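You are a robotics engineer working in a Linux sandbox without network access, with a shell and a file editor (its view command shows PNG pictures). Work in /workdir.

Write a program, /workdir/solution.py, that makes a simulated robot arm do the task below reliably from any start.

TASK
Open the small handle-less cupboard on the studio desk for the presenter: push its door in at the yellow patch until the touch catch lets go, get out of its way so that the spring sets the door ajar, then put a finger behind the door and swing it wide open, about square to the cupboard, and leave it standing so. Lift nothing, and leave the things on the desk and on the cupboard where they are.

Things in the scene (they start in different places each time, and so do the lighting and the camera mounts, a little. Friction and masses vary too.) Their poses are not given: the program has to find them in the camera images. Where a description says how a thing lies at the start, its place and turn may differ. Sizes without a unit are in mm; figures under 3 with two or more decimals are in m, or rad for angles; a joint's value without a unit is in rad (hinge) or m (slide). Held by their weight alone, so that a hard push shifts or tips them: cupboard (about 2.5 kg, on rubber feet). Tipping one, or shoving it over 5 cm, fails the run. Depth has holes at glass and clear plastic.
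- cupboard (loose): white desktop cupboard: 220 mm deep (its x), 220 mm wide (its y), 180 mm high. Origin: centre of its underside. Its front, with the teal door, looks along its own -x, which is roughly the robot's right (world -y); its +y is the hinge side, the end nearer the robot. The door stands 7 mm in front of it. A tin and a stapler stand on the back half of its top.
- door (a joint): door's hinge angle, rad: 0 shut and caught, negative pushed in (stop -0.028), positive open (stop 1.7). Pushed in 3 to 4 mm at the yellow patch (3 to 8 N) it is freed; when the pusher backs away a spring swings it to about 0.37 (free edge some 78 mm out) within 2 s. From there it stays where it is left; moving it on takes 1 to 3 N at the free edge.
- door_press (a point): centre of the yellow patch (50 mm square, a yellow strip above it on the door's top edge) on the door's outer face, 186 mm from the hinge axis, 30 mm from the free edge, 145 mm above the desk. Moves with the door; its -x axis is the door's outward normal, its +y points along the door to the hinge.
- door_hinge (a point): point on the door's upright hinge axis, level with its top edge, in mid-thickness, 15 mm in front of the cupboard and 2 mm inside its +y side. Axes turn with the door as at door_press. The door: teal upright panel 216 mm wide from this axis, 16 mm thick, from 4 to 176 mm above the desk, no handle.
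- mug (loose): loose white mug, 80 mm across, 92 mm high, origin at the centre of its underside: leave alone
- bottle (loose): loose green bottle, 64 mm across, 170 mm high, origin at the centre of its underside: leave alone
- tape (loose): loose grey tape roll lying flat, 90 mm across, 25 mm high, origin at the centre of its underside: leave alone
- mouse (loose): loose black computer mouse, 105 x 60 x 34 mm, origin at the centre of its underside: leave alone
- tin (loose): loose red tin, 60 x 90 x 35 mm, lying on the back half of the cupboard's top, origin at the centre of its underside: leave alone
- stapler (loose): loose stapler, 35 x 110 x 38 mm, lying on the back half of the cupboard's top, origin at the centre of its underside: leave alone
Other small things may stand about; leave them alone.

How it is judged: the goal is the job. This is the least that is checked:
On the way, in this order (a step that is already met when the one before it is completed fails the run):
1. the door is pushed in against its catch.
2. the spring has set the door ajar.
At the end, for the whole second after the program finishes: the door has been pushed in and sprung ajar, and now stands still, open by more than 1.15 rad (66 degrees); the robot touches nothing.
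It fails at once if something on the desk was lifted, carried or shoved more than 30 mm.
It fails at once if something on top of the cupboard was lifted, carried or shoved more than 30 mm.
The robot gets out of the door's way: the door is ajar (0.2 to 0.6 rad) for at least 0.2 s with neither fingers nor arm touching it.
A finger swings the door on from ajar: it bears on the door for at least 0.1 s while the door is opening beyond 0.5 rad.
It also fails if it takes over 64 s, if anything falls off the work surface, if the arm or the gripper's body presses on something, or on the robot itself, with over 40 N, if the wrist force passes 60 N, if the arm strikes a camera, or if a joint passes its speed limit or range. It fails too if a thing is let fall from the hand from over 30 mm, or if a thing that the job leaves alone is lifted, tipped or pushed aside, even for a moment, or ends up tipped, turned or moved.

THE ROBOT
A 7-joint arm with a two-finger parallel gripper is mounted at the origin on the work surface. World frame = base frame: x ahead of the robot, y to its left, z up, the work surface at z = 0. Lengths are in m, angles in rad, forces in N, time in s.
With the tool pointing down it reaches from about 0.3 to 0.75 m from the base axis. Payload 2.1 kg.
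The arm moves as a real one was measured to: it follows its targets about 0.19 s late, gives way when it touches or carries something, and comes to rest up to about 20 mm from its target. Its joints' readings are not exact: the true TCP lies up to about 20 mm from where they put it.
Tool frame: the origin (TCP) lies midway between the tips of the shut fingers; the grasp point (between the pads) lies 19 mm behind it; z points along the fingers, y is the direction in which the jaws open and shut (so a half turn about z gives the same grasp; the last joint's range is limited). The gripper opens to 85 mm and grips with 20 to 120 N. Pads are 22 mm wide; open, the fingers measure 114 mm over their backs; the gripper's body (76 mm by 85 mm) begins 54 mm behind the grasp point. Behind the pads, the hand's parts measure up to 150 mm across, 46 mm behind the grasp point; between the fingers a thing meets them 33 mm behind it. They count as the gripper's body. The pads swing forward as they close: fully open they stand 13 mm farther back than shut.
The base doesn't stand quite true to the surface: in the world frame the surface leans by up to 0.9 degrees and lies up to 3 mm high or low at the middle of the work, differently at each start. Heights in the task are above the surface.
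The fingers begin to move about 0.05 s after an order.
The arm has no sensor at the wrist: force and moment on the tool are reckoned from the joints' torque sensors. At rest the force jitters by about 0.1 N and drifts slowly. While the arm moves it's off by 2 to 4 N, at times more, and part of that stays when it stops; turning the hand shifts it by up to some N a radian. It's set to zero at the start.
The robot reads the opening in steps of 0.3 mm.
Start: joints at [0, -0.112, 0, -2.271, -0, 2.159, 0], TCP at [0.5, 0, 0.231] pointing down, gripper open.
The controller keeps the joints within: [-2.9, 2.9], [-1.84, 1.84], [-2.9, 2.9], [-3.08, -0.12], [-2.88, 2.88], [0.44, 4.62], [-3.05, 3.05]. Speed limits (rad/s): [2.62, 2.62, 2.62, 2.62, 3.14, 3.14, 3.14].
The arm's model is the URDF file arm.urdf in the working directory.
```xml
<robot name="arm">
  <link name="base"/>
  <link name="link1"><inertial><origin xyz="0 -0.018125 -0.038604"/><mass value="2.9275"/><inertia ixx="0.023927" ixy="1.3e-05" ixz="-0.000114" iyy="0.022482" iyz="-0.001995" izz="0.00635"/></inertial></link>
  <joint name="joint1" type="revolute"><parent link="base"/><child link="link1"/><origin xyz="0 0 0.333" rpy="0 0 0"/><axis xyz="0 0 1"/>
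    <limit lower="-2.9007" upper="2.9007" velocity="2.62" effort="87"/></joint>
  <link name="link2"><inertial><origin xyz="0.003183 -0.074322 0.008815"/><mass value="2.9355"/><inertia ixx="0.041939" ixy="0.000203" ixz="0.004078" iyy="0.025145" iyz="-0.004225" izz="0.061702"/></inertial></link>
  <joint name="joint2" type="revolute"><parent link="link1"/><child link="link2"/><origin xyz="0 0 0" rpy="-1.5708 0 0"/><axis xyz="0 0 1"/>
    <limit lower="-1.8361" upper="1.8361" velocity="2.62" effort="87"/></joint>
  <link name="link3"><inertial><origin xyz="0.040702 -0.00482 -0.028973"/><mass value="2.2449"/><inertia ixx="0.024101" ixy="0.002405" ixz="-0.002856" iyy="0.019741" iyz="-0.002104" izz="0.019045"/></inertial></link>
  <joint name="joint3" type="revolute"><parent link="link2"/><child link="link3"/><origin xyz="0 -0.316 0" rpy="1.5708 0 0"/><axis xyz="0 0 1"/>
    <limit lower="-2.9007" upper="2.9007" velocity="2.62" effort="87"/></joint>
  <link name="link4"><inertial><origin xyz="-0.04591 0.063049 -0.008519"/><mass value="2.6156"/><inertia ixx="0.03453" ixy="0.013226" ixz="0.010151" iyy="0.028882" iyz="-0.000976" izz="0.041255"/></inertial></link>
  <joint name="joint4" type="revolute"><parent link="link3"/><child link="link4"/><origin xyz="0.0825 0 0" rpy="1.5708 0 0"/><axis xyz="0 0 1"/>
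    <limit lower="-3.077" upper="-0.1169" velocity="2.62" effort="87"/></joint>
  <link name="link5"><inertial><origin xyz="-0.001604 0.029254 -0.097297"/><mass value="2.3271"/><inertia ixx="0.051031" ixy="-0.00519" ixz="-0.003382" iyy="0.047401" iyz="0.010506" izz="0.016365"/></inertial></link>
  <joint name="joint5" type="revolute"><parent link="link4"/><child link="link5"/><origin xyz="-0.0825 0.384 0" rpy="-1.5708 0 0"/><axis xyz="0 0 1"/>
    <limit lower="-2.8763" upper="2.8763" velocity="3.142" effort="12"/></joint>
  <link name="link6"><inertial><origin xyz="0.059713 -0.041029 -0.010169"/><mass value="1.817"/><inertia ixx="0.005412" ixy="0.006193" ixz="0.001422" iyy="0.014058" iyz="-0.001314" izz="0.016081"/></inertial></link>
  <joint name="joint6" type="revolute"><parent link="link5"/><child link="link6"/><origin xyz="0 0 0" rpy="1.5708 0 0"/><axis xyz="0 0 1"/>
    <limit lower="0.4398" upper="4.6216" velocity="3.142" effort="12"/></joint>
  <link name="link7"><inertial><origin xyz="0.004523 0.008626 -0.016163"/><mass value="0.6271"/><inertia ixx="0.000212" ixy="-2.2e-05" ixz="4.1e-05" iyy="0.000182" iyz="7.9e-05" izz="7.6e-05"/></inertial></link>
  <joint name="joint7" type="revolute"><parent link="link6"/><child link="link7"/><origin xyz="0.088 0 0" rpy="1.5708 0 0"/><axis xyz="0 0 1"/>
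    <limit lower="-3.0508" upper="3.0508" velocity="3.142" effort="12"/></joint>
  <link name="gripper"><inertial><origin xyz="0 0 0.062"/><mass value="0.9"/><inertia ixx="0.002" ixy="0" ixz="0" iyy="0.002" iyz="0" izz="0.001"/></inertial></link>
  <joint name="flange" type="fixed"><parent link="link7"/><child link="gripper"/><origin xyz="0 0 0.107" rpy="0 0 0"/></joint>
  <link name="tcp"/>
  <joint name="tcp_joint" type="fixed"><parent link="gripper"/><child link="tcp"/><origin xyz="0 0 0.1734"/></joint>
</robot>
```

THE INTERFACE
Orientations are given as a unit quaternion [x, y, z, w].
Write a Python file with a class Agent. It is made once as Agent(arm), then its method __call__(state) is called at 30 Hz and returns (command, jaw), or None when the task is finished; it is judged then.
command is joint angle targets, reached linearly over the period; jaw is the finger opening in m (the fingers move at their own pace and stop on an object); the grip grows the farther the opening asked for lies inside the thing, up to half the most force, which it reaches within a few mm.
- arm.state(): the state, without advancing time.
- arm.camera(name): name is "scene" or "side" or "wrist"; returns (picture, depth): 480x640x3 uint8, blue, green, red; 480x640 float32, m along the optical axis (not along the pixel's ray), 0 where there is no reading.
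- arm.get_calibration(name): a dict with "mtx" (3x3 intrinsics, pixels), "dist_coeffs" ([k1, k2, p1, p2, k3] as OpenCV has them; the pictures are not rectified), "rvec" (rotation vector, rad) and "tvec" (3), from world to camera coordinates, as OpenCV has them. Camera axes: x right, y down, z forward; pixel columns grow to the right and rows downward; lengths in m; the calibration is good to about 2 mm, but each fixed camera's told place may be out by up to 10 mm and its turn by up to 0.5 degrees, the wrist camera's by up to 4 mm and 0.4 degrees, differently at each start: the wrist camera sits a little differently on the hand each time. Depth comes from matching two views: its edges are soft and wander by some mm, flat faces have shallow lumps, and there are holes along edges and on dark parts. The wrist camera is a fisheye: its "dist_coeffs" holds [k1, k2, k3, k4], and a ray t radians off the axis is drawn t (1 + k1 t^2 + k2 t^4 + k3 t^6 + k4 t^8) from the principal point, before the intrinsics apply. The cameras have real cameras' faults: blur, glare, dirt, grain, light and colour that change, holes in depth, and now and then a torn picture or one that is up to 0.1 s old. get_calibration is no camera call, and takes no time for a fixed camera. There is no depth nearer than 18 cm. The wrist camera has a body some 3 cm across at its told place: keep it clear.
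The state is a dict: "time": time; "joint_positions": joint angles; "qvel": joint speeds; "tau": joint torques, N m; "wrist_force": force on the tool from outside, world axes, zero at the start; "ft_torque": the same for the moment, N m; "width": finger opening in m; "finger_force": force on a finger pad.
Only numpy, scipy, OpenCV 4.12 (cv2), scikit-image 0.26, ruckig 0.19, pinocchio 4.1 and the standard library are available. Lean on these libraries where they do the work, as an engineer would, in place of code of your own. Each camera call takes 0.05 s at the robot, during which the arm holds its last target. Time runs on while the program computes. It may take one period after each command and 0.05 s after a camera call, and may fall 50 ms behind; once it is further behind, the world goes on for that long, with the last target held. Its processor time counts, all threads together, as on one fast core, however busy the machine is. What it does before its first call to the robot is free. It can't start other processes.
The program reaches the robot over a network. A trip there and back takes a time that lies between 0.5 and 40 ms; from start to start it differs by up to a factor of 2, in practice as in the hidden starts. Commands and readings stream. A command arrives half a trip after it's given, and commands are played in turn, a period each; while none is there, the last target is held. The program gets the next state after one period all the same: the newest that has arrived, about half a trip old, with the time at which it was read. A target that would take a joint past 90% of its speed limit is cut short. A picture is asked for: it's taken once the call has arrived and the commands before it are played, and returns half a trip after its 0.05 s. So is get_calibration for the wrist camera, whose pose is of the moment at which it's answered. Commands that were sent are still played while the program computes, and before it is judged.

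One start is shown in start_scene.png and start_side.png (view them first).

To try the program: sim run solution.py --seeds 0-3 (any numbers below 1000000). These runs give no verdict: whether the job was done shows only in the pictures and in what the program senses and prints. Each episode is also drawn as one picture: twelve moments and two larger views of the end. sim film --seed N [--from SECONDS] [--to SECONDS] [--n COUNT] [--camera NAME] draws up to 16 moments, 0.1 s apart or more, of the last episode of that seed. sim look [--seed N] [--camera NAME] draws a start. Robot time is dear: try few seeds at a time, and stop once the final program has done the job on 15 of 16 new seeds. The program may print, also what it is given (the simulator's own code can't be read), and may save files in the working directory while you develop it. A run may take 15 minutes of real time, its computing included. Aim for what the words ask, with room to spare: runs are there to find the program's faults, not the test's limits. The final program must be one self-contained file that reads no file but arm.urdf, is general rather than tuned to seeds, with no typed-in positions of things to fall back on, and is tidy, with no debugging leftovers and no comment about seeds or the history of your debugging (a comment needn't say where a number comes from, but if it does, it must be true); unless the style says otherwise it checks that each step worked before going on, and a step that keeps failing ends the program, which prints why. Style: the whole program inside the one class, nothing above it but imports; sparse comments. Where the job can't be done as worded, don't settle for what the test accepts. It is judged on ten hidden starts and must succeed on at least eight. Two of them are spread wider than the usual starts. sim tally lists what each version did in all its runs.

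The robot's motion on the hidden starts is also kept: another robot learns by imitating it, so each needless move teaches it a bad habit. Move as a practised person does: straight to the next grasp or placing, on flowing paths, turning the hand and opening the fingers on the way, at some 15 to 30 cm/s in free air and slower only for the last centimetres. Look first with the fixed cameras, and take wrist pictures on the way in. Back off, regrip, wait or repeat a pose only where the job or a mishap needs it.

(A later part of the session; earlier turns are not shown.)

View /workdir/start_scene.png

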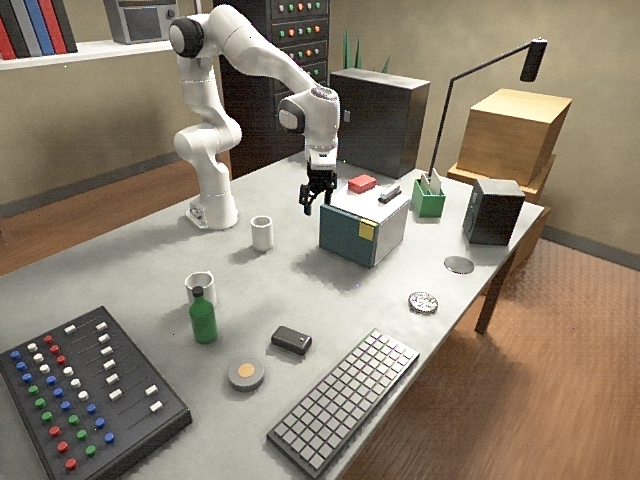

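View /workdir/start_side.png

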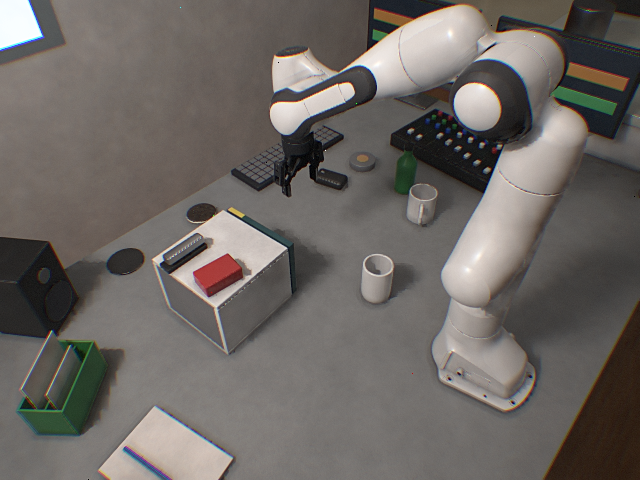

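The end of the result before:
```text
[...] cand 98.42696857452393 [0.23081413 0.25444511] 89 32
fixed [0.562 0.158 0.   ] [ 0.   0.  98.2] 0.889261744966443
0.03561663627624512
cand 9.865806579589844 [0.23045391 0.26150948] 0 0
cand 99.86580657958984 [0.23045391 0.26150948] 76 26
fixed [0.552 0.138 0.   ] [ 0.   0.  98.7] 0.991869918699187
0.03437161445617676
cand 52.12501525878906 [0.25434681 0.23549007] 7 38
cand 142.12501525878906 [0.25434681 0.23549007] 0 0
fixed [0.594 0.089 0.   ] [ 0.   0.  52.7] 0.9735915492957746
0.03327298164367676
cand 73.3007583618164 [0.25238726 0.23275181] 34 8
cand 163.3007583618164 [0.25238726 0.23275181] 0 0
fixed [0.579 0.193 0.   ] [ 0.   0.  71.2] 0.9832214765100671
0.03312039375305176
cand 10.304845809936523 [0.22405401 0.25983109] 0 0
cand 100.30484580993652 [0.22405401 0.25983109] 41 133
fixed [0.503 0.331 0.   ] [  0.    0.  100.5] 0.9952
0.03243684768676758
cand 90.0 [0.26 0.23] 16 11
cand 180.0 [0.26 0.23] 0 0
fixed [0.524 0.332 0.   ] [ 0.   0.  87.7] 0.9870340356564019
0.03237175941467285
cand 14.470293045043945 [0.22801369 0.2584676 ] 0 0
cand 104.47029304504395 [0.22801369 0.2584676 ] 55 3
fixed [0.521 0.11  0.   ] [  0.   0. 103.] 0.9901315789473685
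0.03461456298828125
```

```bash
cd /workdir; cat > go.sh <<'E'
cat solution.py wrap.txt > dev.py; sim run dev.py --seeds $1
E
cat > show.py <<'E'
import pickle,sys,numpy as np,pinocchio as pin,solution
np.set_printoptions(precision=1,suppress=True,linewidth=200)
a=solution.Agent(None);L=pickle.load(open(sys.argv[1],'rb'));ev=int(sys.argv[2])
C=pin.SE3(L['st'][-1][3])
for i,(st,cmd,q,c,n) in enumerate(L['st']):
    if i%ev and n!='press': continue
    print('%.2f %-12s'%(st['time'],n),'tgt',C.actInv(a.fk(q).translation)*1e3,'act',C.actInv(a.fk(st['joint_positions']).translation)*1e3,'F',C.rotation.T@st['wrist_force'],'dq',(q-st['joint_positions'])*1e3)
E
sh go.sh 0; python show.py logs/*.pkl 4
```

```text
seed 0: ran (14.26 s)
  peaks (forces smoothed over 0.04 s; joint_speed as a share of its limit): {'wrist_N': 2.21, 'joint_speed': 0.77}
  printed:
    cand 51.63251876831055 [0.25007795 0.23652048] 6 37
    cand 141.63251876831055 [0.25007795 0.23652048] 0 0
    fixed [0.595 0.09  0.   ] [ 0.   0.  52.3] 0.9770723104056437
    wrist [ 0.463 -0.131  0.005] [-2.9 -2.4 56.6] 1.0
    logs/3627346641.pkl
seed 0 drawn, picture: /workdir/pics/film_9_0.png
1 run
0.00 move         tgt [131.8  26.7 226.4] act [132.3  27.2 226.5] F [0. 0. 0.] dq [-0.5 -0.8 -1.3 -1.5  0.9  2.5 -7.2]
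0.33 move         tgt [121.2  16.2 224.6] act [132.3  27.1 226.5] F [-0.2  0.1 -0. ] dq [  -9.9  -15.1  -29.6  -30.2   23.9   52.5 -162.7]
0.47 move         tgt [101.4  -3.5 221.3] act [131.4  26.3 226.3] F [-0.   2.3 -1.4] dq [ -24.9  -27.8  -87.2  -66.9   91.2  128.7 -454.1]
0.60 move         tgt [ 78.  -26.7 217.4] act [125.5  14.7 224. ] F [1.3 1.6 0. ] dq [ -38.7  -15.8 -135.8  -63.2  191.1  135.3 -704.5]
0.73 move         tgt [ 56.7 -47.9 213.9] act [107.3  -5.6 218.8] F [ 1.8  1.6 -1. ] dq [ -48.7   22.6 -137.4   -7.6  247.9   58.5 -816.5]
0.87 move         tgt [ 43.3 -61.2 211.7] act [ 79.  -25.6 215.8] F [-1.8  2.2  0.2] dq [ -56.8   59.2  -87.6   46.5  219.8  -12.5 -754.2]
1.09 press/move   tgt [ 40.6 -63.1 211.1] act [ 37.4 -51.6 211.4] F [-4.6  2.5  0.4] dq [ -25.9   39.    12.2   43.8   51.5  -21.3 -254.8]
1.23 press/move   tgt [ 34.9 -63.5 209.5] act [ 29.2 -58.9 207.5] F [-4.1  1.9 -0. ] dq [-27.2  19.2  28.2  28.3  20.3 -20.7 -84.7]
1.36 press/move   tgt [ 24.2 -64.1 206.4] act [ 32.  -59.6 205.7] F [-3.5  3.6  0.9] dq [-51.1  10.8  26.5  15.3  21.8 -19.7 -72.8]
1.49 press/move   tgt [  9.5 -65.  202.2] act [ 32.2 -59.5 205. ] F [-1.9  3.6 -0.1] dq [-72.5  10.6  18.7   6.4  27.  -18.6 -94.8]
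1.62 press/move   tgt [ -8.4 -66.2 197. ] act [ 23.2 -62.3 203.7] F [-1.5  3.3  0.3] dq [ -83.    12.    12.    -1.6   31.   -17.9 -114.5]
1.76 press/move   tgt [-28.7 -67.4 191. ] act [  7.3 -66.4 200.8] F [-2.   3.5 -1.1] dq [ -85.    13.4    5.4   -7.6   33.2  -17.6 -127.8]
1.89 press/move   tgt [-50.6 -68.8 184.6] act [-11.5 -69.1 195.7] F [-2.   3.3 -0.1] dq [ -83.7   16.6   -2.2   -7.5   34.8  -18.1 -137.4]
2.02 press/move   tgt [-73.1 -70.2 177.8] act [-31.8 -70.4 189.3] F [-1.9  4.  -1.1] dq [ -82.2   22.6   -8.9   -1.6   36.2  -20.1 -143.9]
2.16 press/move   tgt [-95.4 -71.7 170.9] act [-53.7 -71.4 182.7] F [-2.3  3.6 -0.6] dq [ -82.9   30.2   -9.7    6.9   37.4  -22.8 -145.9]
2.29 press/move   tgt [-116.7  -73.1  164.2] act [-76.6 -72.3 176. ] F [-2.8  4.7  0.1] dq [ -83.1   37.4   -6.4   15.7   37.9  -24.9 -142.5]
2.42 press/move   tgt [-136.2  -74.5  157.8] act [-99.3 -72.4 168.9] F [-3.6  3.6  0.3] dq [ -81.3   44.    -1.4   26.1   37.4  -27.8 -133.8]
2.56 press/move   tgt [-152.9  -75.7  152. ] act [-120.6  -71.4  161.5] F [-3.1  3.1  0.1] dq [ -77.5   49.2    4.4   37.4   35.7  -31.  -120.3]
2.69 press/move   tgt [-165.9  -76.8  146.8] act [-139.6  -69.8  154.4] F [-4.4  4.2 -0.4] dq [ -71.4   52.1   11.1   47.1   33.3  -32.8 -102.7]
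2.83 press/move   tgt [-171.9  -77.9  141.6] act [-156.   -69.6  148.5] F [-4.2  3.6  0.8] dq [-62.1  50.2  23.3  47.2  32.2 -27.8 -78.9]
2.96 press        tgt [-167.8  -78.   141.2] act [-169.3  -70.3  143.5] F [-3.4  3.3  0.6] dq [-46.6  30.   42.   33.5  25.2 -19.8 -37.9]
2.99 press        tgt [-167.3  -78.   141.2] act [-171.9  -70.6  142.4] F [-3.6  4.1 -0.6] dq [-44.4  25.2  45.6  30.7  22.9 -19.  -29.7]
3.02 press        tgt [-166.8  -78.   141.2] act [-173.8  -70.8  141.2] F [-4.2  3.3 -1.1] dq [-42.5  20.8  48.4  28.2  20.8 -18.3 -23. ]
3.06 press        tgt [-166.3  -78.   141.2] act [-175.   -70.9  140.1] F [-2.8  2.4 -1.2] dq [-40.9  16.8  50.1  26.   18.9 -17.6 -18. ]
3.09 press        tgt [-165.8  -78.   141.2] act [-175.4  -71.   139.1] F [-3.1  3.1 -1. ] dq [-39.8  13.4  50.8  24.2  17.6 -17.  -14.6]
3.12 press        tgt [-165.3  -78.   141.2] act [-175.2  -71.1  138.3] F [-3.7  2.7 -1.5] dq [-39.1  10.6  50.8  22.6  16.6 -16.3 -12.7]
3.16 press        tgt [-164.8  -78.   141.2] act [-174.5  -71.2  137.7] F [-4.2  2.8 -1.3] dq [-38.9   8.4  50.2  21.3  16.  -15.7 -11.5]
3.19 press        tgt [-164.3  -78.   141.2] act [-173.4  -71.3  137.2] F [-4.1  2.7 -0.5] dq [-38.9   6.7  49.4  20.2  15.5 -15.  -10.4]
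3.23 press        tgt [-163.8  -78.   141.2] act [-172.1  -71.5  136.9] F [-4.1  2.9  0.6] dq [-39.2   5.5  48.3  19.3  15.1 -14.3  -9.4]
3.26 press        tgt [-163.3  -78.   141.2] act [-170.8  -71.6  136.8] F [-3.4  3.3  0.3] dq [-39.7   4.7  47.3  18.5  14.8 -13.7  -8.3]
3.29 press        tgt [-162.8  -78.   141.2] act [-169.4  -71.7  136.8] F [-3.7  3.8  0.3] dq [-40.1   4.3  46.3  17.9  14.4 -13.   -7.2]
3.33 press        tgt [-162.3  -78.   141.2] act [-168.2  -71.8  136.8] F [-3.8  3.8  0. ] dq [-40.5   3.9  45.5  17.3  14.1 -12.4  -6.2]
3.36 press        tgt [-161.8  -78.   141.2] act [-167.2  -71.9  136.8] F [-4.6  4.1  0.1] dq [-40.7   3.6  44.8  16.7  13.9 -11.7  -5.1]
3.39 press        tgt [-161.3  -78.   141.2] act [-166.3  -72.   136.8] F [-4.2  3.9  0.2] dq [-40.7   3.2  44.3  16.2  13.6 -11.1  -4.1]
3.42 press        tgt [-160.8  -78.   141.2] act [-165.5  -72.1  136.8] F [-4.4  4.1 -0.3] dq [-40.6   2.9  43.8  15.6  13.4 -10.5  -3. ]
3.46 press        tgt [-160.3  -78.   141.2] act [-164.9  -72.2  136.8] F [-4.   4.9  0.6] dq [-40.3   2.6  43.5  15.1  13.2  -9.9  -2. ]
3.49 press        tgt [-159.8  -78.   141.2] act [-164.4  -72.2  136.8] F [-4.1  5.4  0.6] dq [-39.8   2.3  43.3  14.7  12.9  -9.3  -0.9]
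3.52 press        tgt [-159.3  -78.   141.2] act [-164.   -72.2  136.8] F [-3.7  5.1  0.2] dq [-39.3   1.9  43.   14.2  12.7  -8.6   0.1]
3.56 press        tgt [-158.8  -78.   141.2] act [-163.6  -72.2  136.7] F [-4.1  5.1  0.1] dq [-38.7   1.6  42.9  13.9  12.5  -8.    1.1]
3.59 press        tgt [-158.3  -78.   141.2] act [-163.2  -72.2  136.7] F [-3.7  5.2 -0.1] dq [-38.1   1.3  42.7  13.4  12.3  -7.4   2.1]
3.62 press        tgt [-157.8  -78.   141.2] act [-162.9  -72.2  136.7] F [-4.5  4.6 -0.5] dq [-37.4   1.   42.6  13.   12.1  -6.8   3.2]
3.66 press        tgt [-157.3  -78.   141.2] act [-162.5  -72.3  136.7] F [-4.4  4.3 -0.7] dq [-36.8   0.7  42.3  12.5  11.9  -6.2   4.2]
3.69 press        tgt [-156.8  -78.   141.2] act [-162.2  -72.3  136.7] F [-4.2  4.8 -0.6] dq [-36.2   0.4  42.1  12.2  11.7  -5.6   5.2]
3.73 press        tgt [-156.3  -78.   141.2] act [-161.8  -72.3  136.7] F [-4.3  4.6 -0.8] dq [-35.6   0.1  41.9  11.8  11.5  -5.    6.2]
3.76 press        tgt [-155.8  -78.   141.2] act [-161.3  -72.3  136.6] F [-4.   4.6 -0.8] dq [-35.1  -0.2  41.7  11.3  11.4  -4.4   7.1]
3.79 press        tgt [-155.3  -78.   141.2] act [-160.9  -72.3  136.6] F [-4.3  4.2 -0.5] dq [-34.6  -0.5  41.5  10.9  11.2  -3.8   8.1]
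3.83 press        tgt [-154.8  -78.   141.2] act [-160.4  -72.3  136.6] F [-4.4  4.  -0.5] dq [-34.2  -0.8  41.2  10.5  11.1  -3.2   9.1]
3.86 press        tgt [-154.3  -78.   141.2] act [-159.9  -72.3  136.6] F [-4.9  4.   0. ] dq [-33.7  -1.1  40.9  10.1  10.9  -2.6  10.2]
3.89 press        tgt [-153.8  -78.   141.2] act [-159.4  -72.3  136.6] F [-4.3  3.9 -0.3] dq [-33.3  -1.3  40.7   9.7  10.8  -2.1  11.1]
3.92 press        tgt [-153.3  -78.   141.2] act [-158.8  -72.3  136.6] F [-4.3  4.5 -0.2] dq [-32.9  -1.6  40.4   9.3  10.7  -1.5  12.1]
3.96 press        tgt [-152.8  -78.   141.2] act [-158.3  -72.3  136.5] F [-4.4  4.5  0.1] dq [-32.5  -1.9  40.1   9.   10.5  -0.9  13.1]
3.99 press        tgt [-152.3  -78.   141.2] act [-157.8  -72.3  136.5] F [-4.1  4.8  0.4] dq [-32.1  -2.2  39.9   8.6  10.4  -0.3  14. ]
4.03 press        tgt [-151.8  -78.   141.2] act [-157.3  -72.4  136.5] F [-3.5  4.8  0.1] dq [-31.8  -2.5  39.7   8.2  10.3   0.3  15. ]
4.06 press        tgt [-151.3  -78.   141.2] act [-156.8  -72.4  136.5] F [-3.4  5.   0.2] dq [-31.4  -2.7  39.5   7.8  10.1   0.8  16. ]
4.09 press        tgt [-150.8  -78.   141.2] act [-156.3  -72.4  136.5] F [-3.3  4.9 -0.1] dq [-31.   -3.   39.2   7.4  10.1   1.4  16.9]
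4.12 press        tgt [-150.3  -78.   141.2] act [-155.8  -72.4  136.5] F [-3.8  3.9 -0. ] dq [-30.6  -3.2  39.    7.1   9.9   2.   17.9]
4.16 press        tgt [-149.8  -78.   141.2] act [-155.3  -72.4  136.5] F [-3.4  4.2  0.1] dq [-30.3  -3.5  38.8   6.7   9.9   2.5  18.8]
4.19 press        tgt [-149.3  -78.   141.2] act [-154.8  -72.4  136.5] F [-3.5  4.6 -0.2] dq [-29.9  -3.8  38.6   6.3   9.8   3.1  19.8]
4.22 press        tgt [-148.8  -78.   141.2] act [-154.3  -72.4  136.5] F [-3.1  3.6 -0.1] dq [-29.5  -4.   38.4   5.9   9.7   3.6  20.7]
4.26 press        tgt [-148.3  -78.   141.2] act [-153.9  -72.4  136.5] F [-3.4  2.9 -0.3] dq [-29.1  -4.3  38.2   5.5   9.6   4.2  21.7]
4.29 press        tgt [-147.8  -78.   141.2] act [-153.3  -72.4  136.4] F [-3.4  3.6 -0.5] dq [-28.8  -4.5  38.    5.2   9.5   4.7  22.6]
4.33 press        tgt [-147.3  -78.   141.2] act [-152.9  -72.4  136.4] F [-3.7  4.1 -1.1] dq [-28.4  -4.8  37.8   4.8   9.5   5.3  23.3]
4.36 press        tgt [-146.8  -78.   141.2] act [-152.4  -72.4  136.4] F [-4.1  4.  -1.5] dq [-28.1  -5.1  37.6   4.4   9.4   5.8  23.9]
4.39 press        tgt [-146.3  -78.   141.2] act [-151.9  -72.4  136.4] F [-4.3  4.1 -1.4] dq [-27.7  -5.3  37.4   4.1   9.4   6.4  24.3]
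4.42 press        tgt [-145.8  -78.   141.2] act [-151.4  -72.5  136.4] F [-3.9  4.2 -1.2] dq [-27.4  -5.5  37.2   3.7   9.3   6.9  24.7]
4.46 press        tgt [-145.3  -78.   141.2] act [-150.8  -72.4  136.4] F [-4.   3.5 -0.8] dq [-27.1  -5.8  37.    3.4   9.3   7.5  24.9]
4.49 press        tgt [-144.8  -78.   141.2] act [-150.3  -72.5  136.4] F [-3.9  3.6 -0.5] dq [-26.7  -6.   36.8   3.    9.2   8.   25. ]
4.53 press        tgt [-144.3  -78.   141.2] act [-149.8  -72.5  136.4] F [-4.3  3.5  0.1] dq [-26.5  -6.3  36.6   2.6   9.1   8.6  25.2]
4.56 press        tgt [-143.8  -78.   141.2] act [-149.3  -72.5  136.4] F [-3.9  3.6 -0.3] dq [-26.2  -6.5  36.3   2.3   9.2   9.1  25.3]
4.59 press        tgt [-143.3  -78.   141.2] act [-148.7  -72.5  136.4] F [-4.2  3.7 -0.2] dq [-25.9  -6.7  36.1   1.9   9.1   9.6  25.3]
4.62 press        tgt [-142.8  -78.   141.2] act [-148.2  -72.5  136.4] F [-4.6  4.1  0. ] dq [-25.7  -7.   35.9   1.6   9.   10.2  25.3]
4.66 press        tgt [-142.3  -78.   141.2] act [-147.6  -72.5  136.4] F [-4.6  4.2 -0.2] dq [-25.4  -7.2  35.7   1.2   9.   10.7  25.4]
4.69 press        tgt [-141.8  -78.   141.2] act [-147.1  -72.5  136.4] F [-4.3  4.3 -0. ] dq [-25.1  -7.4  35.5   0.9   9.   11.3  25.4]
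4.72 press        tgt [-141.3  -78.   141.2] act [-146.6  -72.5  136.3] F [-4.1  4.2  0.1] dq [-24.9  -7.7  35.3   0.5   9.   11.8  25.4]
4.76 press        tgt [-140.8  -78.   141.2] act [-146.   -72.5  136.3] F [-4.2  3.7 -0.7] dq [-24.6  -7.9  35.1   0.2   9.   12.3  25.5]
4.79 press        tgt [-140.3  -78.   141.2] act [-145.5  -72.5  136.3] F [-4.5  4.3 -0.4] dq [-24.4  -8.1  34.9  -0.1   9.   12.9  25.5]
4.83 press        tgt [-139.8  -78.   141.2] act [-145.   -72.5  136.3] F [-4.3  4.1 -0.4] dq [-24.1  -8.3  34.8  -0.5   9.   13.3  25.5]
4.86 press        tgt [-139.3  -78.   141.2] act [-144.5  -72.5  136.3] F [-4.7  3.9 -0.5] dq [-23.9  -8.5  34.6  -0.8   9.   13.9  25.5]
4.89 press        tgt [-138.8  -78.   141.2] act [-143.9  -72.5  136.3] F [-4.1  4.1 -0.7] dq [-23.6  -8.7  34.4  -1.2   9.   14.4  25.5]
4.92 press        tgt [-138.3  -78.   141.2] act [-143.4  -72.5  136.3] F [-3.9  4.1 -0.7] dq [-23.4  -8.9  34.3  -1.5   9.   14.9  25.5]
4.96 press        tgt [-137.8  -78.   141.2] act [-142.9  -72.5  136.3] F [-4.2  4.5 -1. ] dq [-23.1  -9.1  34.1  -1.8   9.   15.4  25.5]
4.99 press        tgt [-137.3  -78.   141.2] act [-142.4  -72.5  136.3] F [-4.5  4.2 -0.6] dq [-22.9  -9.4  33.9  -2.2   9.   16.   25.5]
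5.03 press        tgt [-136.8  -78.   141.2] act [-141.9  -72.5  136.3] F [-4.5  4.5 -0.6] dq [-22.6  -9.6  33.8  -2.4   9.   16.5  25.5]
5.06 press        tgt [-136.3  -78.   141.2] act [-141.3  -72.5  136.3] F [-4.2  3.6 -0.5] dq [-22.4  -9.8  33.6  -2.8   9.   17.   25.5]
5.09 press        tgt [-135.8  -78.   141.2] act [-140.8  -72.5  136.3] F [-4.4  4.  -0.3] dq [-22.2 -10.   33.5  -3.1   9.   17.5  25.6]
5.12 press        tgt [-135.3  -78.   141.2] act [-140.3  -72.5  136.3] F [-4.7  4.1 -0.4] dq [-22.  -10.2  33.3  -3.4   9.1  18.   25.6]
5.16 press        tgt [-134.8  -78.   141.2] act [-139.8  -72.5  136.3] F [-5.2  4.3 -0.2] dq [-21.7 -10.4  33.2  -3.7   9.1  18.5  25.5]
5.19 press        tgt [-134.3  -78.   141.2] act [-139.2  -72.5  136.3] F [-5.5  4.   0.6] dq [-21.5 -10.6  33.   -4.1   9.1  19.   25.6]
5.22 press        tgt [-133.8  -78.   141.2] act [-138.7  -72.5  136.3] F [-4.9  4.   0.7] dq [-21.3 -10.8  32.9  -4.4   9.2  19.5  25.6]
5.26 press        tgt [-133.3  -78.   141.2] act [-138.2  -72.5  136.3] F [-5.2  3.7  0.6] dq [-21.1 -11.   32.7  -4.7   9.2  20.   25.6]
5.29 press        tgt [-132.8  -78.   141.2] act [-137.7  -72.5  136.3] F [-4.7  3.8  0.4] dq [-20.8 -11.2  32.6  -5.    9.2  20.5  25.6]
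5.33 press        tgt [-132.3  -78.   141.2] act [-137.1  -72.5  136.3] F [-4.2  3.9 -0.8] dq [-20.6 -11.4  32.4  -5.3   9.3  21.   25.6]
5.36 press        tgt [-131.8  -78.   141.2] act [-136.6  -72.5  136.3] F [-4.2  4.1  0.2] dq [-20.4 -11.6  32.3  -5.6   9.3  21.5  25.6]
5.39 press        tgt [-131.3  -78.   141.2] act [-136.1  -72.4  136.3] F [-4.   3.9  0.1] dq [-20.2 -11.7  32.2  -5.9   9.3  22.1  25.6]
5.42 press        tgt [-130.8  -78.   141.2] act [-135.6  -72.4  136.2] F [-4.7  3.7  0.1] dq [-20.  -12.   32.1  -6.2   9.4  22.6  25.6]
5.46 press        tgt [-130.3  -78.   141.2] act [-135.1  -72.4  136.3] F [-4.8  3.6  0.1] dq [-19.8 -12.1  31.9  -6.5   9.5  23.1  25.6]
5.49 press        tgt [-129.8  -78.   141.2] act [-134.5  -72.4  136.2] F [-4.5  3.3  0. ] dq [-19.6 -12.3  31.8  -6.8   9.5  23.5  25.5]
5.53 press        tgt [-129.3  -78.   141.2] act [-134.   -72.4  136.3] F [-4.7  3.2 -0.2] dq [-19.4 -12.5  31.7  -7.1   9.6  24.1  25.5]
5.56 press        tgt [-128.8  -78.   141.2] act [-133.5  -72.4  136.2] F [-4.4  3.6 -0.2] dq [-19.2 -12.7  31.5  -7.4   9.6  24.5  25.5]
5.59 press        tgt [-128.3  -78.   141.2] act [-133.   -72.4  136.2] F [-4.7  4.1 -0.2] dq [-19.  -12.9  31.4  -7.7   9.7  25.   25.5]
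5.62 press        tgt [-127.8  -78.   141.2] act [-132.5  -72.4  136.3] F [-4.2  4.  -0.4] dq [-18.8 -13.   31.3  -8.    9.7  25.5  25.5]
5.66 press        tgt [-127.3  -78.   141.2] act [-132.   -72.4  136.3] F [-4.4  3.6 -0.3] dq [-18.6 -13.2  31.2  -8.3   9.8  26.   25.5]
5.69 press        tgt [-126.8  -78.   141.2] act [-131.4  -72.4  136.3] F [-5.   3.6 -0.5] dq [-18.5 -13.4  31.   -8.5   9.9  26.4  25.5]
5.72 press        tgt [-126.3  -78.   141.2] act [-131.   -72.4  136.2] F [-4.4  2.7 -0.1] dq [-18.3 -13.6  31.   -8.8   9.9  26.8  25.5]
5.76 press        tgt [-125.8  -78.   141.2] act [-130.5  -72.4  136.3] F [-4.1  3.5 -0.3] dq [-18.1 -13.7  30.9  -9.1  10.   27.   25.4]
5.79 press        tgt [-125.3  -78.   141.2] act [-130.   -72.5  136.3] F [-4.1  3.4 -0.3] dq [-17.9 -13.9  30.7  -9.4  10.1  27.3  25.4]
5.83 press        tgt [-124.8  -78.   141.2] act [-129.5  -72.6  136.3] F [-4.   4.  -0.5] dq [-17.8 -14.1  30.6  -9.6  10.1  27.4  25.3]
5.86 press        tgt [-124.3  -78.   141.2] act [-129.   -72.6  136.3] F [-3.4  3.7 -0.3] dq [-17.6 -14.3  30.4  -9.9  10.2  27.6  25.3]
5.89 press        tgt [-123.8  -78.   141.2] act [-128.5  -72.7  136.3] F [-3.8  3.3 -0.4] dq [-17.5 -14.4  30.3 -10.2  10.3  27.7  25.3]
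5.92 press        tgt [-123.3  -78.   141.2] act [-128.   -72.8  136.3] F [-4.   3.2 -0.4] dq [-17.4 -14.5  30.2 -10.5  10.4  27.8  25.2]
5.96 press        tgt [-122.8  -78.   141.2] act [-127.5  -72.9  136.3] F [-4.3  3.1 -0.5] dq [-17.2 -14.7  30.1 -10.8  10.5  28.   25.2]
5.99 press        tgt [-122.3  -78.   141.2] act [-127.   -72.9  136.3] F [-3.6  3.6 -0.2] dq [-17.1 -14.9  29.9 -11.   10.5  28.1  25.1]
6.03 press        tgt [-121.8  -78.   141.2] act [-126.5  -73.   136.3] F [-3.6  4.  -0.4] dq [-16.9 -15.   29.8 -11.3  10.6  28.2  25. ]
6.06 press        tgt [-121.3  -78.   141.2] act [-126.   -73.1  136.4] F [-3.6  3.9 -0.4] dq [-16.8 -15.2  29.7 -11.6  10.7  28.3  25. ]
6.09 press        tgt [-120.8  -78.   141.2] act [-125.5  -73.2  136.4] F [-3.3  4.  -1.3] dq [-16.7 -15.3  29.6 -11.8  10.7  28.4  24.9]
6.12 press        tgt [-120.3  -78.   141.2] act [-125.   -73.2  136.4] F [-3.5  4.  -1.2] dq [-16.6 -15.5  29.4 -12.1  10.9  28.5  24.9]
6.16 press        tgt [-119.8  -78.   141.2] act [-124.6  -73.3  136.4] F [-3.2  4.1 -0.9] dq [-16.4 -15.7  29.3 -12.3  11.   28.6  24.8]
6.19 press        tgt [-119.3  -78.   141.2] act [-124.1  -73.4  136.4] F [-3.6  3.4 -0.8] dq [-16.3 -15.8  29.2 -12.6  11.1  28.8  24.7]
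6.22 press        tgt [-118.8  -78.   141.2] act [-123.6  -73.5  136.4] F [-4.   3.2 -1. ] dq [-16.2 -15.9  29.1 -12.9  11.1  28.8  24.7]
6.26 press        tgt [-118.3  -78.   141.2] act [-123.1  -73.5  136.4] F [-3.8  3.4 -1.2] dq [-16.1 -16.1  29.  -13.1  11.2  29.   24.6]
6.29 press        tgt [-117.8  -78.   141.2] act [-122.6  -73.6  136.4] F [-3.5  3.4 -0.9] dq [-15.9 -16.3  28.9 -13.4  11.3  29.1  24.6]
6.33 press        tgt [-117.3  -78.   141.2] act [-122.1  -73.7  136.4] F [-3.4  3.8 -0.5] dq [-15.8 -16.4  28.8 -13.7  11.5  29.2  24.5]
6.36 press        tgt [-116.8  -78.   141.2] act [-121.6  -73.7  136.4] F [-3.3  3.4 -0.5] dq [-15.7 -16.5  28.6 -13.9  11.5  29.3  24.4]
6.39 press        tgt [-116.3  -78.   141.2] act [-121.1  -73.8  136.4] F [-3.5  3.1 -0.4] dq [-15.5 -16.7  28.5 -14.1  11.6  29.4  24.4]
6.42 press        tgt [-115.8  -78.   141.2] act [-120.6  -73.9  136.4] F [-3.7  3.7 -0.1] dq [-15.3 -16.8  28.4 -14.4  11.8  29.6  24.3]
6.46 press        tgt [-115.3  -78.   141.2] act [-120.2  -73.9  136.5] F [-3.6  3.7 -0.1] dq [-15.2 -17.   28.3 -14.6  11.8  29.6  24.3]
6.49 press        tgt [-114.8  -78.   141.2] act [-119.7  -74.   136.5] F [-3.7  3.7  0.2] dq [-15.  -17.1  28.1 -14.9  11.9  29.8  24.3]
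6.53 press        tgt [-114.3  -78.   141.2] act [-119.2  -74.1  136.5] F [-3.9  3.6 -0.2] dq [-14.8 -17.2  28.  -15.1  12.   29.9  24.2]
6.56 press        tgt [-113.8  -78.   141.2] act [-118.7  -74.1  136.5] F [-4.1  3.9 -0.2] dq [-14.6 -17.4  27.8 -15.3  12.2  30.   24.2]
6.59 press        tgt [-113.3  -78.   141.2] act [-118.3  -74.2  136.5] F [-3.7  4.   0.1] dq [-14.3 -17.5  27.6 -15.6  12.3  30.1  24.1]
6.62 press        tgt [-112.8  -78.   141.2] act [-117.8  -74.2  136.5] F [-4.   4.2  0.3] dq [-14.1 -17.7  27.4 -15.8  12.4  30.3  24.1]
6.66 press        tgt [-112.3  -78.   141.2] act [-117.3  -74.3  136.5] F [-3.3  4.2  0.2] dq [-13.8 -17.8  27.2 -16.   12.5  30.4  24.1]
6.69 press        tgt [-111.8  -78.   141.2] act [-116.8  -74.4  136.5] F [-3.2  4.2 -0.1] dq [-13.6 -17.9  27.1 -16.3  12.6  30.5  24.1]
6.72 press        tgt [-111.3  -78.   141.2] act [-116.4  -74.4  136.5] F [-3.   4.  -0.2] dq [-13.3 -18.1  26.8 -16.5  12.7  30.6  24. ]
6.76 press        tgt [-110.8  -78.   141.2] act [-115.9  -74.5  136.5] F [-3.5  4.8 -0.1] dq [-13.1 -18.2  26.6 -16.7  12.7  30.8  24. ]
6.79 press        tgt [-110.3  -78.   141.2] act [-115.4  -74.5  136.6] F [-3.8  4.8 -0.2] dq [-12.8 -18.3  26.4 -17.   12.8  30.9  24. ]
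6.83 press        tgt [-109.8  -78.   141.2] act [-115.   -74.6  136.6] F [-3.6  4.7 -0.3] dq [-12.5 -18.4  26.2 -17.2  12.8  31.   24. ]
6.86 press        tgt [-109.3  -78.   141.2] act [-114.5  -74.7  136.6] F [-3.6  5.  -0.6] dq [-12.1 -18.6  26.  -17.4  12.9  31.2  24. ]
6.89 press        tgt [-108.8  -78.   141.2] act [-114.   -74.7  136.6] F [-3.4  4.8  0.1] dq [-11.8 -18.7  25.7 -17.6  12.9  31.3  24. ]
6.92 press        tgt [-108.3  -78.   141.2] act [-113.6  -74.8  136.6] F [-3.2  5.   0.1] dq [-11.5 -18.8  25.5 -17.8  13.   31.4  24. ]
6.96 press        tgt [-107.8  -78.   141.2] act [-113.1  -74.9  136.6] F [-4.   4.9  0.1] dq [-11.1 -18.9  25.2 -18.1  13.   31.5  24.1]
6.99 press        tgt [-107.3  -78.   141.2] act [-112.7  -74.9  136.7] F [-3.7  4.8 -0.2] dq [-10.8 -19.   25.  -18.3  13.   31.7  24.1]
7.03 press        tgt [-106.8  -78.   141.2] act [-112.2  -75.   136.7] F [-4.2  4.5 -0.9] dq [-10.4 -19.2  24.7 -18.5  13.   31.8  24.1]
7.06 press        tgt [-106.3  -78.   141.2] act [-111.7  -75.   136.7] F [-4.1  4.8 -0.3] dq [-10.  -19.2  24.4 -18.7  13.   32.   24.1]
7.09 press        tgt [-105.8  -78.   141.2] act [-111.3  -75.1  136.7] F [-3.9  5.2 -0.2] dq [ -9.6 -19.4  24.2 -18.9  13.1  32.1  24.2]
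7.12 press        tgt [-105.3  -78.   141.2] act [-110.8  -75.1  136.7] F [-3.9  5.   0.4] dq [ -9.2 -19.5  23.9 -19.1  13.1  32.2  24.2]
7.16 press        tgt [-104.8  -78.   141.2] act [-110.4  -75.2  136.7] F [-3.8  4.7  0.5] dq [ -8.8 -19.6  23.6 -19.3  13.1  32.4  24.2]
7.19 press        tgt [-104.3  -78.   141.2] act [-109.9  -75.3  136.7] F [-3.3  4.6  0.1] dq [ -8.4 -19.7  23.3 -19.5  13.2  32.5  24.3]
7.22 press        tgt [-103.8  -78.   141.2] act [-109.5  -75.3  136.8] F [-3.3  4.4 -0.1] dq [ -8.  -19.8  23.  -19.7  13.2  32.6  24.3]
7.26 press        tgt [-103.3  -78.   141.2] act [-109.   -75.4  136.8] F [-3.3  4.2 -0.6] dq [ -7.6 -19.9  22.7 -19.9  13.2  32.8  24.4]
7.36 press/move   tgt [-107.4  -78.   141.3] act [-107.7  -75.5  136.8] F [-4.   3.7 -0.6] dq [ -8.3 -22.5  17.3 -22.3  -0.2  37.   39.8]
7.49 press/move   tgt [-123.4  -78.   142.7] act [-106.2  -75.9  136.9] F [-3.4  3.2 -0.5] dq [-10.7 -33.2   2.6 -29.6 -54.8  51.3 107.4]
7.62 press/move   tgt [-146.2  -77.9  149.3] act [-108.7  -78.1  136.9] F [-2.1  3.6 -1.1] dq [ -14.6  -54.7  -13.6  -34.5 -141.2   50.1  200.6]
7.76 press/move   tgt [-166.4  -77.6  166.9] act [-122.   -80.1  136.2] F [-1.9  3.3 -0.2] dq [ -14.9  -92.6  -19.2  -30.6 -206.5   13.5  282.3]
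7.89 press/move   tgt [-170.4  -76.3  192. ] act [-144.7  -80.1  140.2] F [-2.7  3.6 -1.5] dq [  -5.3 -131.2    6.9  -19.8 -227.7  -39.3  342.8]
8.03 press/move   tgt [-160.2  -74.3  209.3] act [-166.2  -82.1  154.9] F [-3.4  3.6 -1.1] dq [  12.3 -132.2   43.1  -10.4 -196.6  -79.1  348. ]
8.16 press/move   tgt [-151.6  -72.9  214.8] act [-172.5  -82.3  178.1] F [-3.7  2.5 -1. ] dq [  20.6  -91.5   51.5   -6.5 -129.8  -72.4  264.3]
8.29              tgt [-151.1  -72.8  215. ] act [-162.1  -79.9  200. ] F [-2.9  3.   1.3] dq [ 12.8 -41.9  24.2  -6.3 -58.5 -36.9 123.8]
8.43              tgt [-151.1  -72.8  215. ] act [-149.   -78.8  211.7] F [-1.1  3.4  0.6] dq [  0.3 -15.1   2.9  -6.3 -26.3 -18.2  44.5]
8.56              tgt [-151.1  -72.8  215. ] act [-146.3  -78.5  213.2] F [-1.4  3.1 -0.2] dq [ -2.9 -11.5  -0.8  -5.9 -20.2 -16.1  27.1]
8.69              tgt [-151.1  -72.8  215. ] act [-147.   -77.7  212.4] F [-2.2  3.  -0.5] dq [ -2.2 -11.5  -0.2  -4.2 -20.1 -16.2  26.5]
8.82              tgt [-151.1  -72.8  215. ] act [-147.2  -77.4  212.1] F [-1.9  2.9 -0.6] dq [ -1.6 -11.5  -0.4  -3.6 -20.1 -16.1  26.5]
9.23 swing/move   tgt [-151.1  -72.8  210.2] act [-147.3  -77.4  212.1] F [-2.1  3.  -0.5] dq [ -0.9  -4.4  -0.7  -8.9 -20.   -3.8  26.4]
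9.37 swing/move   tgt [-151.1  -72.8  193.2] act [-147.3  -77.3  212. ] F [-1.6  2.5 -0.5] dq [  0.1  22.1  -0.9 -25.6 -19.7  39.7  26.2]
9.50 swing/move   tgt [-151.1  -72.8  171.8] act [-147.3  -74.4  208.4] F [-1.6  2.3 -0.6] dq [  1.1  55.9  -0.9 -38.3 -19.2  94.1  25.9]
9.63 swing/move   tgt [-151.1  -72.8  154.8] act [-147.6  -70.7  196.2] F [-2.3  3.5  0.5] dq [  2.   72.   -1.1 -35.9 -18.7 117.9  25.6]
9.77 swing        tgt [-151.3  -72.8  150. ] act [-148.3  -69.6  176. ] F [-2.9  4.   0.6] dq [  2.5  49.   -1.8 -19.6 -18.6  80.9  26.2]
9.90 swing        tgt [-155.8  -72.1  150. ] act [-149.   -68.6  156. ] F [-2.6  3.3  0.1] dq [ -1.2  10.4  -6.7 -10.2 -17.6  39.   41.3]
10.03 swing        tgt [-165.4  -70.1  150. ] act [-149.6  -68.3  145.8] F [-2.2  4.2 -1.7] dq [-10.4 -15.5 -15.9 -14.7 -15.5  23.8  71.5]
10.17 swing        tgt [-179.1  -66.5  150. ] act [-153.   -68.2  144.6] F [-0.4  2.5 -0.4] dq [-24.3 -25.1 -22.9 -24.5 -12.8  24.2 100.9]
10.30 swing        tgt [-195.8  -60.4  150. ] act [-162.1  -68.   144.8] F [-0.6  2.1  0.3] dq [-37.5 -36.2 -26.4 -40.1  -9.9  27.9 127.5]
10.43 swing        tgt [-214.3  -51.3  150. ] act [-177.1  -66.9  144.7] F [-0.8  2.  -1.2] dq [-45.9 -52.5 -28.3 -61.6  -7.6  33.2 151.6]
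10.57 swing        tgt [-233.2  -39.2  150. ] act [-195.8  -62.6  143.7] F [-0.8  0.9  0.1] dq [-52.1 -71.8 -27.6 -84.1  -6.3  38.4 172. ]
10.70 swing        tgt [-251.2  -24.   150. ] act [-215.9  -54.5  142.6] F [0.1 1.4 0.7] dq [ -57.3  -90.   -24.6 -103.4   -6.6   41.2  187.6]
10.83 swing        tgt [-267.3   -6.6  150. ] act [-235.9  -42.9  142.1] F [0.2 1.1 0.2] dq [ -62.1 -105.3  -19.5 -119.3   -8.7   43.   198. ]
10.97 swing        tgt [-280.6   12.3  150. ] act [-254.5  -28.2  142.2] F [ 0.5 -0.5 -0.5] dq [ -65.9 -117.2  -12.6 -130.9  -12.2   43.6  202.9]
11.10 swing        tgt [-290.8   31.4  150. ] act [-270.7  -11.   142.4] F [-1.  -0.5 -1. ] dq [ -68.2 -125.2   -4.4 -136.8  -16.2   42.4  201.6]
11.23 swing        tgt [-298.    49.3  150. ] act [-283.8    7.7  142.7] F [-0.  -0.5 -0.5] dq [ -67.8 -128.3    3.7 -136.2  -19.7   39.6  192.9]
11.37 swing        tgt [-302.5   64.8  150. ] act [-293.3   26.7  142.9] F [-0.7 -1.3  0.4] dq [ -64.1 -125.    10.3 -128.2  -21.8   35.8  175.9]
11.50 swing        tgt [-304.9   76.6  150. ] act [-299.7   44.7  143.4] F [ 0.3 -1.4 -0.3] dq [ -57.3 -113.8   15.9 -112.7  -20.9   31.8  149.4]
11.63 swing        tgt [-306.    83.8  150. ] act [-303.7   60.7  144. ] F [-0.5 -1.9  0.3] dq [-48.1 -93.8  21.7 -89.6 -18.1  28.6 114.5]
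11.77 swing/move   tgt [-306.1   84.8  150. ] act [-305.8   73.3  144.7] F [ 0.  -2.1 -0.8] dq [-35.4 -63.8  27.  -58.4 -15.1  26.4  72.8]
11.90 swing/move   tgt [-304.    74.4  158.6] act [-306.5   81.3  145.6] F [ 0.8 -3.8 -1. ] dq [-17.8 -35.9  36.9  -2.3 -11.7  -3.3  38.8]
12.03 swing/move   tgt [-302.7   67.9  182.9] act [-305.9   82.5  147.2] F [-0.3 -3.2 -1.6] dq [-10.5 -64.   37.3  43.4 -15.8 -81.    7.5]
12.17 swing/move   tgt [-302.2   65.7  209.3] act [-303.9   75.7  153.1] F [-0.1 -1.9 -2.8] dq [  -9.9 -102.7   25.1   70.9  -21.1 -161.   -23.1]
12.30 swing/move   tgt [-302.2   65.3  227.3] act [-302.1   67.5  170. ] F [ 0.7 -2.1 -1.9] dq [ -10.8 -109.8   13.    64.9  -20.2 -166.9  -45.5]
12.43 swing        tgt [-302.2   65.3  230. ] act [-301.9   62.1  195.9] F [ 1.6 -3.4 -1.1] dq [-13.7 -73.2  11.9  29.6 -13.3 -97.6 -36. ]
12.57 swing        tgt [-302.2   65.3  230. ] act [-301.8   59.7  218.2] F [ 1.  -2.6  0.8] dq [-16.8 -31.4  15.    6.1  -9.6 -42.9 -22.2]
```

```bash
cd /workdir; cat > pics.py <<'E'
import pickle,sys,numpy as np,cv2
L=pickle.load(open(sys.argv[1],'rb'))
ims=[p[1][0] for p in L['pics']][2:]
ims+=[cv2.applyColorMap(np.clip(p[1][1]/.7*255,0,255).astype(np.uint8),cv2.COLORMAP_TURBO) for p in L['pics'] if p[0]=='wrist'][:2]
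while len(ims)%3: ims.append(ims[0]*0)
cv2.imwrite('p.png',np.vstack([np.hstack(ims[i:i+3]) for i in range(0,len(ims),3)]))
E
python pics.py logs/*.pkl
```

View /workdir/p.png

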